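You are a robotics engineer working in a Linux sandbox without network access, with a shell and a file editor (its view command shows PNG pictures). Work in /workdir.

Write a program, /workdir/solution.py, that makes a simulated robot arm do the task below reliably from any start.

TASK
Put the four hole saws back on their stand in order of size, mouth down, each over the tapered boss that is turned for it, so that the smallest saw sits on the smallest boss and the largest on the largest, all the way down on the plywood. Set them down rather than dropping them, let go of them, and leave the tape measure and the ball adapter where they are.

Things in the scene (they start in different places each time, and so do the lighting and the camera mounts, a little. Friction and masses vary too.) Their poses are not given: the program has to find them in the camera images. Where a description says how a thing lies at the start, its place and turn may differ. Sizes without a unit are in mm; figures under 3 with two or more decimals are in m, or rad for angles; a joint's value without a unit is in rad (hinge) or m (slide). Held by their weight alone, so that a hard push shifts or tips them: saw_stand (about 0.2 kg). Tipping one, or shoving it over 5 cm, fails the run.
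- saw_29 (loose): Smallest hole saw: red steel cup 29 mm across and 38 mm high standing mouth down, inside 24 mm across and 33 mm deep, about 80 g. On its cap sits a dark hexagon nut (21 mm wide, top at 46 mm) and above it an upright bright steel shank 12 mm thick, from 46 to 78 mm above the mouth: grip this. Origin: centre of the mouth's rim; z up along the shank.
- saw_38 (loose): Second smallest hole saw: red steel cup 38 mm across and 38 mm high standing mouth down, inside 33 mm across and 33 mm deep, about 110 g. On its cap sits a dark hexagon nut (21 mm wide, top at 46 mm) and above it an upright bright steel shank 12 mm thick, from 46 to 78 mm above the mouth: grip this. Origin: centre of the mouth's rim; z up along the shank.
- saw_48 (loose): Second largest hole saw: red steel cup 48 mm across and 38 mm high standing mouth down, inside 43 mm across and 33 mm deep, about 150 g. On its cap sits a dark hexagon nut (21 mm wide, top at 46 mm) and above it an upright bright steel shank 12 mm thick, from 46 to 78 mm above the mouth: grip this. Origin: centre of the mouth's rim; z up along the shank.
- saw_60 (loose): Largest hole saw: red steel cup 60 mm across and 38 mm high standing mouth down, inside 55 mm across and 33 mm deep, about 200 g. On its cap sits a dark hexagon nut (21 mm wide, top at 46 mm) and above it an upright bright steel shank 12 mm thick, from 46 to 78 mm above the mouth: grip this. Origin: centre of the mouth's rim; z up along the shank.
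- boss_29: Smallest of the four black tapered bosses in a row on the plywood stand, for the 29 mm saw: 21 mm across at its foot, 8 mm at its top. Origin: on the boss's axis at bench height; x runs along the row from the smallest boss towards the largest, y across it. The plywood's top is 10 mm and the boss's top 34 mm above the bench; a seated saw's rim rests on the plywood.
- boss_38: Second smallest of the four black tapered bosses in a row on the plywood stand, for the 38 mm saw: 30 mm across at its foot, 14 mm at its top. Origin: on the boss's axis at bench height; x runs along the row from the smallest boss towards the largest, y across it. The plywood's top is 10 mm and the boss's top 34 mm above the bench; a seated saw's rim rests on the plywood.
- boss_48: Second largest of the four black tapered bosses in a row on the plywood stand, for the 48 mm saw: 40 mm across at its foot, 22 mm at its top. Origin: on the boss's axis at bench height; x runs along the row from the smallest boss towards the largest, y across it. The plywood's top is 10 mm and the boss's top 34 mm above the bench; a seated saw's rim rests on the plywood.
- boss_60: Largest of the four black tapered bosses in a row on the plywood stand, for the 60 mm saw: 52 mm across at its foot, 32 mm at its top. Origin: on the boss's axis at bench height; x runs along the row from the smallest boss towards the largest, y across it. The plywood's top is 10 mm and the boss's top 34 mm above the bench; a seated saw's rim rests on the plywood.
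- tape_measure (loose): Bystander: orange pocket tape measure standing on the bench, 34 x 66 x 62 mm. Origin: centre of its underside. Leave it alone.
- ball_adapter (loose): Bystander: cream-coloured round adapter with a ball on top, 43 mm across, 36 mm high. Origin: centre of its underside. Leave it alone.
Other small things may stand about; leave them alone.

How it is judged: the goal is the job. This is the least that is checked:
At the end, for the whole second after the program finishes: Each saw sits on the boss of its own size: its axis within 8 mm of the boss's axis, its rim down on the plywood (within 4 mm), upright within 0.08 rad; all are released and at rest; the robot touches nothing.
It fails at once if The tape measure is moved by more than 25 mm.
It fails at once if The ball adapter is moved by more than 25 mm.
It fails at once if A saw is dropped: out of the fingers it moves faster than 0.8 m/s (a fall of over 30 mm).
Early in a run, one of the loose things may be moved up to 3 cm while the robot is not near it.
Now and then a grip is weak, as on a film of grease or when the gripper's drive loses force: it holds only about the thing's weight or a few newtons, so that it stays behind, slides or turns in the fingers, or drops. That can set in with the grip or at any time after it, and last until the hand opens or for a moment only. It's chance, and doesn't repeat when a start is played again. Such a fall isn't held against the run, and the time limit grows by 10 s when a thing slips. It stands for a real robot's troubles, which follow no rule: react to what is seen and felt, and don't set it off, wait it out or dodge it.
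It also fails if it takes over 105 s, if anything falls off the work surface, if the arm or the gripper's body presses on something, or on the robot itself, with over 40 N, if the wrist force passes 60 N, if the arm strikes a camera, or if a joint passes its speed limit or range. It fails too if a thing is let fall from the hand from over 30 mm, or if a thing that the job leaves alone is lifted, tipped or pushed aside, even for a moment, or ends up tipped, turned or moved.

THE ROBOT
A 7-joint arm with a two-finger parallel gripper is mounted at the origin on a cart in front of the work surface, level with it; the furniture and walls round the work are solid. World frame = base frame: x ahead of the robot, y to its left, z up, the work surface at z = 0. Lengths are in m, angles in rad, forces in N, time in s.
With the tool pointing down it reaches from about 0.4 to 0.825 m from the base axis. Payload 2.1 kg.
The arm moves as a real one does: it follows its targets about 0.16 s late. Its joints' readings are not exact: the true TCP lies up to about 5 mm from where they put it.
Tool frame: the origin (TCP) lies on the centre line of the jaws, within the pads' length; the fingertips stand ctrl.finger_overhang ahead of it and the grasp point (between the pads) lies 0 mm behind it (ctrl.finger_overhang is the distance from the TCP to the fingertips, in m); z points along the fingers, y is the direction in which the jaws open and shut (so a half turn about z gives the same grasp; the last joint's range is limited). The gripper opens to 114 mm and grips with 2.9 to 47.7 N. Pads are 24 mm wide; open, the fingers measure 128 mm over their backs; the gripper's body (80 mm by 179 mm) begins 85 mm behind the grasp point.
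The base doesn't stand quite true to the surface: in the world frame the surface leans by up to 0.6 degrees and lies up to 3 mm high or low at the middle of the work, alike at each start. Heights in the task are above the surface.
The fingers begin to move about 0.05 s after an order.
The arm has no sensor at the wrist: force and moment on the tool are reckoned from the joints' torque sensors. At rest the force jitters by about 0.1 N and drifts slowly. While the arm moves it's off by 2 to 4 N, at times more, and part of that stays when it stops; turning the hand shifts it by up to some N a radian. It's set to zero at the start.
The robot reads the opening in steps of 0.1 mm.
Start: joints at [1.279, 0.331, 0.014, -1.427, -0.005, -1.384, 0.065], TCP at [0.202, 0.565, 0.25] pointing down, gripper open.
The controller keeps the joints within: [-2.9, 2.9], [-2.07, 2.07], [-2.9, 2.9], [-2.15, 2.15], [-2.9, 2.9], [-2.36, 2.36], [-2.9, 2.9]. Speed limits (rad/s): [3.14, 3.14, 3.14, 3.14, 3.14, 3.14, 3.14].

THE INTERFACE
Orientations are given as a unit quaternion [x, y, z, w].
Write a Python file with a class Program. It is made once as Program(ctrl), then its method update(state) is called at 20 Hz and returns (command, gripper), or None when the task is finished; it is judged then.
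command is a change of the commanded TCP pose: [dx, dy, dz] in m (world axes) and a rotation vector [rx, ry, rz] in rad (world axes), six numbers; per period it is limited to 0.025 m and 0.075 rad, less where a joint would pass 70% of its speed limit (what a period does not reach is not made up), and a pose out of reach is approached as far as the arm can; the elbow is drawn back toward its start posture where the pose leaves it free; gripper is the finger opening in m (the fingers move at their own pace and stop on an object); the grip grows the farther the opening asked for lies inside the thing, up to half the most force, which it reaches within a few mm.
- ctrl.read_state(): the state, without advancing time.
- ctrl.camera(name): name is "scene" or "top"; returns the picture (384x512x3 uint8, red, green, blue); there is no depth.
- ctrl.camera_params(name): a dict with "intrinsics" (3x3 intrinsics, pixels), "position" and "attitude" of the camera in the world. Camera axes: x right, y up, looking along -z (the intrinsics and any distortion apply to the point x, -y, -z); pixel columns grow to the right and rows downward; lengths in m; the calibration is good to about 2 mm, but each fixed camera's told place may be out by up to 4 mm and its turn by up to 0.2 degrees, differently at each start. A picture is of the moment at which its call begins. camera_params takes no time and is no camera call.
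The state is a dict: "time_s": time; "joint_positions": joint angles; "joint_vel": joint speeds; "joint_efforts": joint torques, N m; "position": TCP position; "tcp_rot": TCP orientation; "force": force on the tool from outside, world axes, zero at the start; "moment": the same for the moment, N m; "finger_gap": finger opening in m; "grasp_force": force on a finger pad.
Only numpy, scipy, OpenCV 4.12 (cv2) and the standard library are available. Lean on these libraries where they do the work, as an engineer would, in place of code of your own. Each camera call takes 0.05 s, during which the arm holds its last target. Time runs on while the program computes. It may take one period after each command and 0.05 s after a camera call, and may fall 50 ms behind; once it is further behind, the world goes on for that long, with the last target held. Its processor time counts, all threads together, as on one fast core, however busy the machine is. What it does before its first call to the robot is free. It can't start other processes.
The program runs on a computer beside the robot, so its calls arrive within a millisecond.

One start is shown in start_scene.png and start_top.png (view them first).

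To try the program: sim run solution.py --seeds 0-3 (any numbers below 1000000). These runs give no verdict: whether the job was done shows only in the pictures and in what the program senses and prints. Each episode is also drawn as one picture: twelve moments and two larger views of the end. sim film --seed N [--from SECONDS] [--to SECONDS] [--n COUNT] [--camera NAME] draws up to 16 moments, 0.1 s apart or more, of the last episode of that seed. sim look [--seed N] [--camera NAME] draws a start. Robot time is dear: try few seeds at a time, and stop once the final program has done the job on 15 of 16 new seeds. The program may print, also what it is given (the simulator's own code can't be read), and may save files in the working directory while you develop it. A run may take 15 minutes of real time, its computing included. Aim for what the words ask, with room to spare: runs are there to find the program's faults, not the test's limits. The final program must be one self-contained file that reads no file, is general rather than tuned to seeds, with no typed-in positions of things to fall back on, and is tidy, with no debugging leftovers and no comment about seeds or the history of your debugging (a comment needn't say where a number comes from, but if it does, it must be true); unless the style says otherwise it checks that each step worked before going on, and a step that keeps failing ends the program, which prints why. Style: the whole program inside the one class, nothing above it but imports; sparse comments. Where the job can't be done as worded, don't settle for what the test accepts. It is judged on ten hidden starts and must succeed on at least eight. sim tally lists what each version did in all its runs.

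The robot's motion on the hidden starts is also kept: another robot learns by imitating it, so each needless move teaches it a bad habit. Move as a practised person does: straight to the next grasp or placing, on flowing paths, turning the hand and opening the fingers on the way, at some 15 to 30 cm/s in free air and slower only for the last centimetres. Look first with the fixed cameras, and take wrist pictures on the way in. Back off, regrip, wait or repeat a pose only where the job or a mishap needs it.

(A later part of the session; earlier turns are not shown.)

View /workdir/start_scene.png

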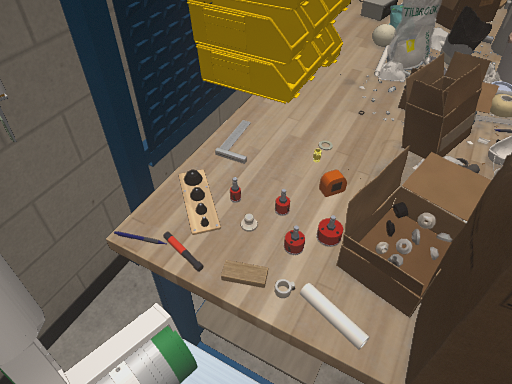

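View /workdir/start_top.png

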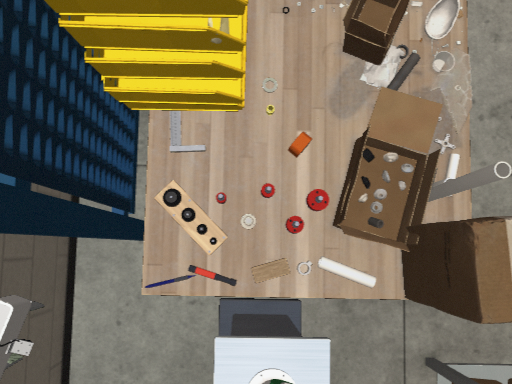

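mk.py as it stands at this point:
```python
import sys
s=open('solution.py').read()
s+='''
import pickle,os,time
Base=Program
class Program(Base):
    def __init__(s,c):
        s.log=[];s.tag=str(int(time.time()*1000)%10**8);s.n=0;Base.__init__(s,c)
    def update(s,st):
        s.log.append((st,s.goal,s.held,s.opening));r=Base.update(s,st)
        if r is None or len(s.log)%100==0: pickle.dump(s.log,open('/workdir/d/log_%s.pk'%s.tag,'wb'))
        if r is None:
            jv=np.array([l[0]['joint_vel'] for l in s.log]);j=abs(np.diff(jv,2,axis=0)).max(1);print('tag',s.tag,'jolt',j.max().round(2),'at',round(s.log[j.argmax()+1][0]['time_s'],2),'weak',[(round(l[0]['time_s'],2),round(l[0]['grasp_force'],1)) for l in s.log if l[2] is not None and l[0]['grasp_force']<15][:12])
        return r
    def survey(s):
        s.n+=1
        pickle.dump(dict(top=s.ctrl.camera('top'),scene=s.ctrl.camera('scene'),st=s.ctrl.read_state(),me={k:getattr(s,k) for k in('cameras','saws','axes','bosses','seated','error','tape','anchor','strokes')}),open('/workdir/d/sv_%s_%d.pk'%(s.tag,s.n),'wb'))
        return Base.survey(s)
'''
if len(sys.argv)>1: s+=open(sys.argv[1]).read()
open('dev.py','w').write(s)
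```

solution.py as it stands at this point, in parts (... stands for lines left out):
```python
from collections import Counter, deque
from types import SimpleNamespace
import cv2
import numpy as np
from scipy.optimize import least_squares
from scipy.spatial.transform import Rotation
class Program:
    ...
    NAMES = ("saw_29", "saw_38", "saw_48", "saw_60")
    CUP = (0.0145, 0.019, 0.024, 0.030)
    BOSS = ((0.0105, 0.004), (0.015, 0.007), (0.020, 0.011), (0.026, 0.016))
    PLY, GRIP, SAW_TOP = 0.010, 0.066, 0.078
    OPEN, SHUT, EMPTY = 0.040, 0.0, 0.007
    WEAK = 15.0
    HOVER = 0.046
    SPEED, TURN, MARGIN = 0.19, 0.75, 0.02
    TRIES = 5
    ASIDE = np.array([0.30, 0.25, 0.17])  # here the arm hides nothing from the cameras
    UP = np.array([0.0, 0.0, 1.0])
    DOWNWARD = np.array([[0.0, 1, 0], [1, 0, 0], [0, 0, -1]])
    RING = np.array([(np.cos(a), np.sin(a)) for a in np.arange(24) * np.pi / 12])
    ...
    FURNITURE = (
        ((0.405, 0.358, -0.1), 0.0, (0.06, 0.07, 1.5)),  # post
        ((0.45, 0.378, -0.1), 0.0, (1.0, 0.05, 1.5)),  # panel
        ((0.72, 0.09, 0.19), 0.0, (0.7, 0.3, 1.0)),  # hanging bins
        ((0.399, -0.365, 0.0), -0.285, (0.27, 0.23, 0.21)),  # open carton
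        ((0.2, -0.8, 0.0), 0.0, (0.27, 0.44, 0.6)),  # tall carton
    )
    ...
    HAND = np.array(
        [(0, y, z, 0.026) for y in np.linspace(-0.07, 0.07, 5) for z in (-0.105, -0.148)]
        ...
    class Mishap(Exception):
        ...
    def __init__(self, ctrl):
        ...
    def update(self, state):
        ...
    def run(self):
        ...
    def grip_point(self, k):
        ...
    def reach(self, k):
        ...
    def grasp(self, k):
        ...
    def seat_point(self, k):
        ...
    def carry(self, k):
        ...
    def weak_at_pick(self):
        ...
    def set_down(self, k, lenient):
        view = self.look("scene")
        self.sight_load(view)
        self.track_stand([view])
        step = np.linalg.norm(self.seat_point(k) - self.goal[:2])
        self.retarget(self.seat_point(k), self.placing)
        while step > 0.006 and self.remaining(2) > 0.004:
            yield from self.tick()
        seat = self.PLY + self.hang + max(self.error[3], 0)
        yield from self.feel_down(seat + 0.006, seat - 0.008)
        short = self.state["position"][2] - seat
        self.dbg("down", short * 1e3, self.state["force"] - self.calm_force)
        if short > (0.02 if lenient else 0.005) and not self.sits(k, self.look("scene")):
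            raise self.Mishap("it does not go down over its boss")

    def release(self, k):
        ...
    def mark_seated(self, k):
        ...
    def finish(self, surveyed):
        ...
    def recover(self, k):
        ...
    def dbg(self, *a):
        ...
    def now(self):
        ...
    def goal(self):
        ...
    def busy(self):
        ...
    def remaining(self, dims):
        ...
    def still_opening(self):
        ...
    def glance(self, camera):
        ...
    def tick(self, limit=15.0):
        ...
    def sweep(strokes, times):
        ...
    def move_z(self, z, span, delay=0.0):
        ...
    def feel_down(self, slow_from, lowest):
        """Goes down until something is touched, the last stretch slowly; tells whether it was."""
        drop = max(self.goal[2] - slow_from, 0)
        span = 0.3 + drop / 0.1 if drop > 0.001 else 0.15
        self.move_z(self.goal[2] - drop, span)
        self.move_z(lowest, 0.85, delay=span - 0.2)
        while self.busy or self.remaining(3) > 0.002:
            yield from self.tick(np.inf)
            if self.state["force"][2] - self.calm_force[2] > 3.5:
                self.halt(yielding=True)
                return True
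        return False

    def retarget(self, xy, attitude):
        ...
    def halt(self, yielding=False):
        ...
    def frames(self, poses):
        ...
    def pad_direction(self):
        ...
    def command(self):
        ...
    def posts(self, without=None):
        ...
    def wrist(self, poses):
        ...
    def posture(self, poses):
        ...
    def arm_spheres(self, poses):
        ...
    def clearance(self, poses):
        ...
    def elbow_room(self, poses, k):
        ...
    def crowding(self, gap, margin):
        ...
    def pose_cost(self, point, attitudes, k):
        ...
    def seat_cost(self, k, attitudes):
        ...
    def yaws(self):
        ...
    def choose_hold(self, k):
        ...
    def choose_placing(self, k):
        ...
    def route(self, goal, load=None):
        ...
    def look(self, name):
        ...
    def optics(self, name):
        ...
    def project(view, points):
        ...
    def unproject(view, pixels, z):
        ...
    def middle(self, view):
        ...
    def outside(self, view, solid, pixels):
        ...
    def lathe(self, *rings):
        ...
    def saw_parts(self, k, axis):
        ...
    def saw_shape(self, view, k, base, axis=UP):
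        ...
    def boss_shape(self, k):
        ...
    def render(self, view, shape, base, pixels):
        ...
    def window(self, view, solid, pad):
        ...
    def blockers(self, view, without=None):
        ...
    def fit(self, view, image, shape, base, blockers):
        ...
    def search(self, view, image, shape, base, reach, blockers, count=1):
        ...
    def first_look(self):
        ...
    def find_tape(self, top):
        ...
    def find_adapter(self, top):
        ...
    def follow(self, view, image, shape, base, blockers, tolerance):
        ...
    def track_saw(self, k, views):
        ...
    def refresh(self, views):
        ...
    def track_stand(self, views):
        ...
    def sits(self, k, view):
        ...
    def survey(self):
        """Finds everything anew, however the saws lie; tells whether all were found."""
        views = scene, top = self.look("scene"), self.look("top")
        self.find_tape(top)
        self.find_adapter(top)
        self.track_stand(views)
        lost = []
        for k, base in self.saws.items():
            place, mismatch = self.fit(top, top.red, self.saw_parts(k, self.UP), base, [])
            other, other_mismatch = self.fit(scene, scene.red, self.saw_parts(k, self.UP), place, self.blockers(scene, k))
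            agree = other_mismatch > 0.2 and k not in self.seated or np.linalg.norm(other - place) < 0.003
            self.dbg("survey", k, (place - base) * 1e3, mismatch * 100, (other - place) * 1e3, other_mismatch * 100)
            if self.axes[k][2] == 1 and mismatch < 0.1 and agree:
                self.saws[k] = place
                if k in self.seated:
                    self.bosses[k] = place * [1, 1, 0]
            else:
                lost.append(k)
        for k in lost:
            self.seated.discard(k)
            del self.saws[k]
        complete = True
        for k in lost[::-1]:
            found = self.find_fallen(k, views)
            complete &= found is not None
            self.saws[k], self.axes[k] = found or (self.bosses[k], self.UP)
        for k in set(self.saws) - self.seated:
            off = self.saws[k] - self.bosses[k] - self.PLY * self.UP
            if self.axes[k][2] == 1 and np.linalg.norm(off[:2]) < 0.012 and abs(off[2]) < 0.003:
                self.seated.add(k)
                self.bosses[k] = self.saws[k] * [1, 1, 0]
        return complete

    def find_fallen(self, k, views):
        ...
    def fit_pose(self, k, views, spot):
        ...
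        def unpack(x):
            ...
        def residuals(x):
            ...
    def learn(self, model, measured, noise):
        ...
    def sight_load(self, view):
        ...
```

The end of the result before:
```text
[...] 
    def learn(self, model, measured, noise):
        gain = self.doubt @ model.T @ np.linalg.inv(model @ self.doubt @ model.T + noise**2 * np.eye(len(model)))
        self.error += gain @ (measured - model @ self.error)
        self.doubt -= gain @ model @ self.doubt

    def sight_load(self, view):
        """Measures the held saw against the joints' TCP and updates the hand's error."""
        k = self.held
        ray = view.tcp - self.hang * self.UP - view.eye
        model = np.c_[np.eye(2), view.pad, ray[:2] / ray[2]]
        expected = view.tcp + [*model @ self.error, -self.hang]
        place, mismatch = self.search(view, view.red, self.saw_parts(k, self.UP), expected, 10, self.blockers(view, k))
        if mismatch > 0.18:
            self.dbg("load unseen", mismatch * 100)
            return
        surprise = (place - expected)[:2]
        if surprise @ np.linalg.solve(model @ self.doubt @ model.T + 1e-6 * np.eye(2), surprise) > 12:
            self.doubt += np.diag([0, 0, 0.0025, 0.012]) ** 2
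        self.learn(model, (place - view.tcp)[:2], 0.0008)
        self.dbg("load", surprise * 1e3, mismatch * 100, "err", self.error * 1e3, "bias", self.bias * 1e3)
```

```bash
cd /workdir; python3 - <<'E'
exec(open('ed.py').read())
rep('''        step = np.linalg.norm(self.seat_point(k) - self.goal[:2])
        self.retarget(self.seat_point(k), self.placing)
        while step > 0.006 and''','''        far_off = np.linalg.norm(self.seat_point(k) - self.goal[:2]) > 0.006
        if far_off:
            self.placing = self.choose_placing(k)
        self.retarget(self.seat_point(k), self.placing)
        while far_off and''')
rep('''            if self.state["force"][2] - self.calm_force[2] > 3.5:''','''            touch = 3.5 if self.state["position"][2] < slow_from + 0.002 else 6.0
            if self.state["force"][2] - self.calm_force[2] > touch:''')
between("        for k in lost:\n","        for k in set(self.saws) - self.seated:\n            off",'''        self.seated -= set(lost)
        last_known = {k: self.saws.pop(k) for k in sorted(lost, reverse=True)}
        complete = True
        for k, base in last_known.items():
            found = self.find_fallen(k, views)
            complete &= found is not None
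            self.saws[k], self.axes[k] = found or (base, self.axes[k])
''')
save()
E
cat > mis.py <<'E'
Dev=Program
class Program(Dev):
    done=()
    def first_look(s):
        s.v0=s.look('top');Dev.first_look(s)
    def grip_point(s,k):
        return Dev.grip_point(s,k)+[0,0,.014*(k==3)]
    def carry(s,k):
        if k==3 and k not in s.done:
            s.done+=(k,);s.hang-=.014;print('TEST slide')
        if k in(0,1) and k not in s.done:
            s.done+=(k,);g=s.goal;s.find_adapter(s.v0);P=s.posts(k);opts=[];t=.52+.1*k;r=s.CUP[k];keep=s.saws[k]
            for dy in (0,.5,-.5,1,-1,1.5,-1.5):
              for sg in (1,-1):
                a=g[3]+dy;d=sg*np.array([np.sin(a),-np.cos(a)])
                room=min((np.linalg.norm(P[:,:2]-(g[:2]+d*x),axis=1)-P[:,2]).min() for x in(.03,.06,.09))
                q=g+np.r_[d*.04,-.003,dy,sg*t];path=np.r_[np.linspace(g,g+[0,0,0,dy,0],5),np.linspace(g+[0,0,0,dy,0],q,6)]
                if room>.028 and s.clearance(path).min()>.012 and s.posture(path)[2].all() and not opts:
                    s.saws[k]=np.r_[g[:2]+d*.022,.025];s.axes[k]=np.r_[d*.97,-.243];f=s.dbg;s.dbg=lambda *a:0
                    try: s.choose_hold(k);opts.append((dy,sg,d))
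                    except s.Mishap: pass
                    s.dbg=f;s.saws[k]=keep;s.axes[k]=s.UP
            s.adapter=[];s.state=s.ctrl.read_state()
            if opts:
                dy,sg,d=opts[0];s.strokes.append((s.now,.3+abs(dy),np.array([0,0,0,dy,0]),np.array([0,0,.004,0,0])))
                while s.busy: yield
                s.strokes.append((s.now,1.5,np.r_[d*(r-r*np.cos(t)+.066*np.sin(t)),r*np.sin(t)+.066*(np.cos(t)-1)+.002,0,sg*t],np.array([0,0,.006,0,0])))
                while s.busy: yield
                for i in range(6): yield
                s.opening=.05;s.held=None
                for i in range(12): yield
                raise s.Mishap('TEST tip')
        yield from Dev.carry(s,k)
    def set_down(s,k,lenient):
        if k==2 and k not in s.done:
            s.done+=(k,);s.move_z(s.hang+.028,.5)
            for i in range(16): yield
            s.opening=.03;s.held=None
            for i in range(5): yield
            raise s.Mishap('TEST drop on boss')
        yield from Dev.set_down(s,k,lenient)
E
python3 mk.py mis.py; sim run dev.py --seeds 1,2,5,7 > o.txt;  grep -v -e first -e "stand " -e track -e survey -e adapter o.txt
```

```text
seed 1: ran (33.74 s, 4.94 s of it while the program computed)
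  peaks (forces smoothed over 0.04 s; joint_speed as a share of its limit): {'wrist_N': 9.74, 'joint_speed': 0.27}
  printed:
    0.10 shift [ 4.2 -4.4  0. ] 8
    0.10 hold 0.2 [-42.5   0.  -42.5   0. ]
    0.23 route gap/bow/height [ 23.  80. 110.]
    4.62 grasp 10.7 23.8
    4.67 load [ 2.6 -1.5] 3.9 err [ 2.2 -1.8  0.6  0. ] bias [ 2.1 -1.   0.7]
    TEST slide
    4.72 route gap/bow/height [ 22.9   0.  121.2]
    6.38 load [-7.9 -4.8] 4.6 err [ 1.7 -1.4  0.5 10.6] bias [ 2.4 -2.7  5.4]
    6.97 down 4.0 [ 0.2 -0.6  4.8]
    7.17 sits 3 [1.5 1.4] 3.4
    7.17 hold 0.0 [-42.5   0.  -42.5   0. ]
    7.22 route gap/bow/height [ 85.6   0.  120. ]
    9.18 grasp 11.3 23.8
    9.22 load [0.9 0.5] 4.2 err [ 1.9 -1.4  1.2  0. ] bias [ 2.9 -2.3  3.6]
    9.28 route gap/bow/height [ 85.    0.  130.7]
    11.8 s, saw_48: TEST drop on boss
    12.43 sits 2 [ 0.8 -0.1] 6.0
    12.43 hold 0.9 [-42.5 -13.8 -42.5 -13.8]
    12.47 route gap/bow/height [ 17.3   0.  120. ]
    14.93 grasp 11.3 23.9
    14.97 load [1.1 0.3] 4.8 err [ 2.3 -1.5  0.5  0. ] bias [ 3.5 -2.2  3.5]
    15.03 route gap/bow/height [ 20.4   0.  161.4]
    17.23 load [1.4 1.4] 5.8 err [ 2.4 -1.1  0.8 -1.2] bias [ 3.9 -1.9  4.2]
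    18.12 down 0.8 [ 0.2 -1.1  5.4]
    18.32 sits 1 [0.6 1.3] 3.2
    18.32 hold 0.0 [-42.5   0.  -42.5   0. ]
    18.38 route gap/bow/height [ 47.2   0.  120. ]
    20.68 grasp 11.3 23.8
    20.73 load [0.7 0.2] 6.6 err [ 2.6 -1.2 -0.9  0. ] bias [ 3.1 -2.1  3.6]
    23.6 s, saw_29: TEST tip
    24.23 sits 0 [-32.5  -2. ] 39.8
    24.28 route gap/bow/height [ 49.5   0.  170. ]
    26.93 fallen 0 [ 16.2 529.1 -19.   28.   74.9  59.4 -29.3] [ 39.5 305.3 164.1  55.4  42.4  62.3 -65.7]
    26.93 hold 1039.4 [-231.6   26.8 -168.5  -80.2]
    26.9 s, saw_29: no hold on it is clear and within reach
    28.45 fallen 0 [ 15.9 529.2 -19.   27.9  74.8  59.7 -29.1] [ 39.9 305.3 165.7  53.9  45.7  62.  -63.8]
    28.45 hold 1038.1 [-231.4   26.7 -168.5  -80.2]
    28.4 s, saw_29: no hold on it is clear and within reach
    29.95 fallen 0 [ 16.4 529.1 -18.9  27.9  75.1  59.3 -29.1] [ 39.1 305.  164.3  55.   43.7  61.9 -65.2]
    29.95 hold 1039.1 [-231.7   26.7 -168.5  -80.2]
    29.9 s, saw_29: no hold on it is clear and within reach
    31.29 fallen 0 [ 16.3 529.  -18.9  28.2  75.1  59.1 -29.5] [ 38.7 306.3 165.8  54.4  42.9  63.3 -64.4]
    31.29 hold 1040.7 [-231.8   26.9 -168.5  -80.2]
    31.3 s, saw_29: no hold on it is clear and within reach
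    stopped: saw_29 keeps failing
    tag 17034842 jolt 0.72 at 3.02 weak []
seed 2: ran (28.42 s, 4.88 s of it while the program computed)
  peaks (forces smoothed over 0.04 s; joint_speed as a share of its limit): {'wrist_N': 9.09, 'joint_speed': 0.26}
  printed:
    0.10 shift [-5.4  2.8  0. ] 8
    0.10 hold 0.0 [-19.5   0.  -19.5   0. ]
    0.15 route gap/bow/height [ 28.8   0.  110. ]
    4.25 grasp 10.5 23.9
    4.30 load [ 3.8 -0.7] 1.9 err [ 3.5 -1.1 -0.2  0. ] bias [ 2.8 -1.7  2.4]
    TEST slide
    4.35 route gap/bow/height [ 72.3   0.  122.7]
    5.75 load [-8.2 -5.2] 3.6 err [ 3.1 -0.9  0.3 10.9] bias [ 2.7 -2.   3.9]
    6.40 down 3.7 [-0.3  0.5  4.2]
    6.60 sits 3 [1.  0.4] 2.9
    6.60 hold 0.0 [-19.5   0.  -19.5   0. ]
    6.65 route gap/bow/height [ 51.9   0.  120. ]
    8.95 grasp 11.3 23.8
    9.00 load [1.2 0.1] 3.9 err [ 3.9 -1.   0.1  0. ] bias [ 2.8 -1.1  3.6]
    9.05 route gap/bow/height [ 34.9   0.  130.9]
    11.9 s, saw_48: TEST drop on boss
    12.50 sits 2 [1.5 0.5] 4.4
    12.50 hold 0.4 [-19.5   6.9 -19.5   6.9]
    12.55 route gap/bow/height [ 34.9   0.  120. ]
    15.10 grasp 11.3 23.8
    15.15 load [0.4 0.6] 4.4 err [ 4.  -1.   0.5  0. ] bias [ 3.4 -1.7  3.9]
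    18.1 s, saw_38: TEST tip
    18.70 sits 1 [-17.5 -25.3] 56.7
    18.75 route gap/bow/height [ 33.   0. 170.]
    21.65 fallen 1 [ 17.  592.7 -13.8  34.1  26.7  88.8 -37.3] [ 37.7 316.7 174.4  50.1  37.8  71.6 -58.7]
    21.65 hold 1025.3 [-16.8 -31.7  26.3  80.2]
    21.6 s, saw_38: no hold on it is clear and within reach
    23.39 fallen 1 [ 16.8 592.7 -13.8  34.2  26.8  88.8 -37.4] [ 37.8 316.1 174.1  47.7  40.5  72.7 -55.5]
    23.39 hold 1025.4 [-16.8 -31.8  26.3  80.2]
    23.4 s, saw_38: no hold on it is clear and within reach
    24.75 fallen 1 [ 16.7 592.7 -13.8  34.1  26.7  88.8 -37.4] [ 37.5 316.7 174.4  50.1  37.8  71.6 -58.7]
    24.75 hold 1025.3 [-16.8 -31.7  26.3  80.2]
    24.8 s, saw_38: no hold on it is clear and within reach
    26.12 fallen 1 [ 17.  592.7 -13.8  34.2  26.8  88.8 -37.4] [ 37.5 316.7 174.4  50.1  37.9  71.6 -58.7]
    26.12 hold 1025.4 [-16.8 -31.7  26.3  80.2]
    26.1 s, saw_38: no hold on it is clear and within reach
    stopped: saw_38 keeps failing
    tag 17034483 jolt 0.29 at 8.95 weak []
seed 5: ran (30.43 s, 5.38 s of it while the program computed)
  peaks (forces smoothed over 0.04 s; joint_speed as a share of its limit): {'wrist_N': 4.59, 'joint_speed': 0.37}
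  printed:
    0.10 shift [-0.3  1.2  0. ] 8
    0.10 hold 0.3 [-53.9   0.  -53.9   0. ]
    0.23 route gap/bow/height [ 36.  60. 110.]
    4.78 grasp 10.7 23.9
    4.83 load [ 3.5 -2.5] 3.0 err [ 2.5 -3.   0.2  0. ] bias [ 2.2 -1.1  0.8]
    TEST slide
    4.88 route gap/bow/height [ 25.8   0.  121.4]
    5.98 load [-12.4  -5.1] 4.5 err [ 2.2 -2.7 -0.  12.1] bias [ 2.7 -2.9  4.1]
    6.68 down 2.1 [ 1.  -1.3  3.6]
    6.88 sits 3 [1.7 0.1] 3.3
    6.88 hold 0.0 [-53.9   0.  -53.9   0. ]
    6.93 route gap/bow/height [ 26.2   0.  120. ]
    9.18 grasp 11.3 23.8
    9.23 load [ 0.9 -0.2] 3.6 err [ 2.6 -2.9  0.1  0. ] bias [ 3.1 -2.9  3.8]
    9.28 route gap/bow/height [ 53.    0.  160.5]
    12.4 s, saw_48: TEST drop on boss
    12.98 sits 2 [0.9 0.7] 4.5
    12.98 hold 0.1 [-42.5   0.  -42.5   0. ]
    13.03 route gap/bow/height [ 25.2   0.  120. ]
    15.48 grasp 11.3 23.8
    15.53 load [ 1.2 -1.2] 4.0 err [ 4.3 -2.9 -1.   0. ] bias [ 2.9 -0.9  3.7]
    19.4 s, saw_38: TEST tip
    19.99 sits 1 [ 0.4 -0.2] 65.1
    20.04 route gap/bow/height [ 55.1   0.  170. ]
    23.24 fallen 1 [ 20.2 597.7 -60.6  40.1 -21.4  86.5 -45.4] [ 36.8 311.2 173.8  50.4  53.7  60.  -59.3]
    23.24 hold 1010.4 [ 13.9 -36.8 -65.4  80.2]
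    23.2 s, saw_38: no hold on it is clear and within reach
    24.85 fallen 1 [ 15.1 607.2 -58.5  31.2 -38.9  85.8 -33.4] [ 37.  315.3 171.2  55.1  34.5  67.2 -65.6]
    24.85 hold 1006.4 [ 24.4 -29.3 -65.4  80.2]
    24.9 s, saw_38: no hold on it is clear and within reach
    26.18 fallen 1 [ 14.9 607.  -58.6  31.2 -38.6  86.  -33.5] [ 37.4 311.1 174.4  52.3  53.3  57.8 -61.8]
    26.18 hold 1006.4 [ 24.2 -29.3 -65.4  80.2]
    26.2 s, saw_38: no hold on it is clear and within reach
    27.56 fallen 1 [ 21.6 596.9 -60.8  40.7 -19.9  86.5 -46.1] [ 37.1 315.  171.2  55.4  34.8  66.6 -66. ]
    27.56 hold 1010.8 [ 12.9 -37.2 -65.4  80.2]
    27.6 s, saw_38: no hold on it is clear and within reach
    stopped: saw_38 keeps failing
    tag 17034714 jolt 0.62 at 3.13 weak [(15.74, 6.8), (15.79, 6.7), (15.84, 6.7), (15.89, 6.7), (15.94, 6.7), (15.99, 6.7), (16.04, 6.7), (16.09, 6.7), (16.14, 6.7), (16.19, 6.7), (16.24, 6.7), (16.29, 6.7)]
seed 7: ran (28.29 s, 4.39 s of it while the program computed)
  peaks (forces smoothed over 0.04 s; joint_speed as a share of its limit): {'wrist_N': 9.4, 'joint_speed': 0.33}
  printed:
    0.10 shift [1.6 0.7 0. ] 8
    0.10 hold 0.0 [-19.5   0.  -19.5   0. ]
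    0.21 route gap/bow/height [ 37.6  40.  110. ]
    2.86 hold 0.0 [-19.5   0.  -19.5   0. ]
    4.61 grasp 10.7 23.9
    4.66 load [3.1 0. ] 3.2 err [ 2.7 -0.8 -0.1  0. ] bias [ 2.6 -1.5  1.2]
    TEST slide
    4.71 route gap/bow/height [ 84.7   0.  121.5]
    6.01 load [-9.  -4.2] 4.7 err [ 2.4 -0.5  0.5 10.7] bias [ 1.9 -2.4  4.5]
    6.66 down 3.6 [0.6 0.6 6.9]
    6.86 sits 3 [1.4 0.3] 3.6
    6.86 hold 0.4 [-65.4   0.  -65.4   0. ]
    6.91 route gap/bow/height [ 28.9   0.  120. ]
    8.96 grasp 11.3 23.9
    9.01 load [ 2.  -2.9] 3.8 err [ 1.5 -4.4  3.9  0. ] bias [ 2.8 -2.2  4. ]
    9.06 route gap/bow/height [ 32.7   0.  130.4]
    11.7 s, saw_48: TEST drop on boss
    12.21 sits 2 [ 0.8 -0.4] 5.0
    12.21 hold 0.2 [-42.5   0.  -42.5   0. ]
    12.26 route gap/bow/height [ 26.5   0.  120. ]
    14.76 grasp 11.3 23.8
    14.81 load [0.9 0.3] 3.4 err [ 1.8 -4.5 -0.1  0. ] bias [ 3.4 -1.6  4.2]
    18.1 s, saw_38: TEST tip
    18.80 sits 1 [-0.  -0.1] 64.3
    18.85 route gap/bow/height [ 35.   0. 170.]
    21.95 fallen 1 [ 12.  602.3 -53.   33.2  33.3  87.  -36.3] [ 37.1 315.  170.6  48.9  37.   73.3 -57.1]
    21.95 hold 1053.6 [-21.  -42.6  32.   68.8]
    21.9 s, saw_38: no hold on it is clear and within reach
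    23.25 fallen 1 [ 11.9 602.3 -53.   33.3  33.4  86.9 -36.5] [ 38.  315.8 170.1  43.   40.1  77.3 -49.2]
    23.25 hold 1053.9 [-21.  -42.6  32.   68.8]
    23.2 s, saw_38: no hold on it is clear and within reach
    24.32 fallen 1 [ 11.7 602.5 -53.5  32.8  32.9  87.4 -35.8] [ 37.3 315.9 171.1  46.2  38.7  75.1 -53.5]
    24.32 hold 1049.5 [-20.6 -42.2  32.   68.8]
    24.3 s, saw_38: no hold on it is clear and within reach
    25.94 fallen 1 [ 11.6 602.5 -53.5  33.1  32.9  87.2 -36.2] [ 37.6 315.7 171.   44.1  40.5  76.1 -50.6]
    25.94 hold 1050.4 [-20.7 -42.4  32.   68.8]
    25.9 s, saw_38: no hold on it is clear and within reach
    stopped: saw_38 keeps failing
    tag 17034763 jolt 0.59 at 3.01 weak []
seed 1 drawn, picture: /workdir/pics/film_49_1.png
seed 2 drawn, picture: /workdir/pics/film_49_2.png
seed 5 drawn, picture: /workdir/pics/film_49_5.png
seed 7 drawn, picture: /workdir/pics/film_49_7.png
4 run
```

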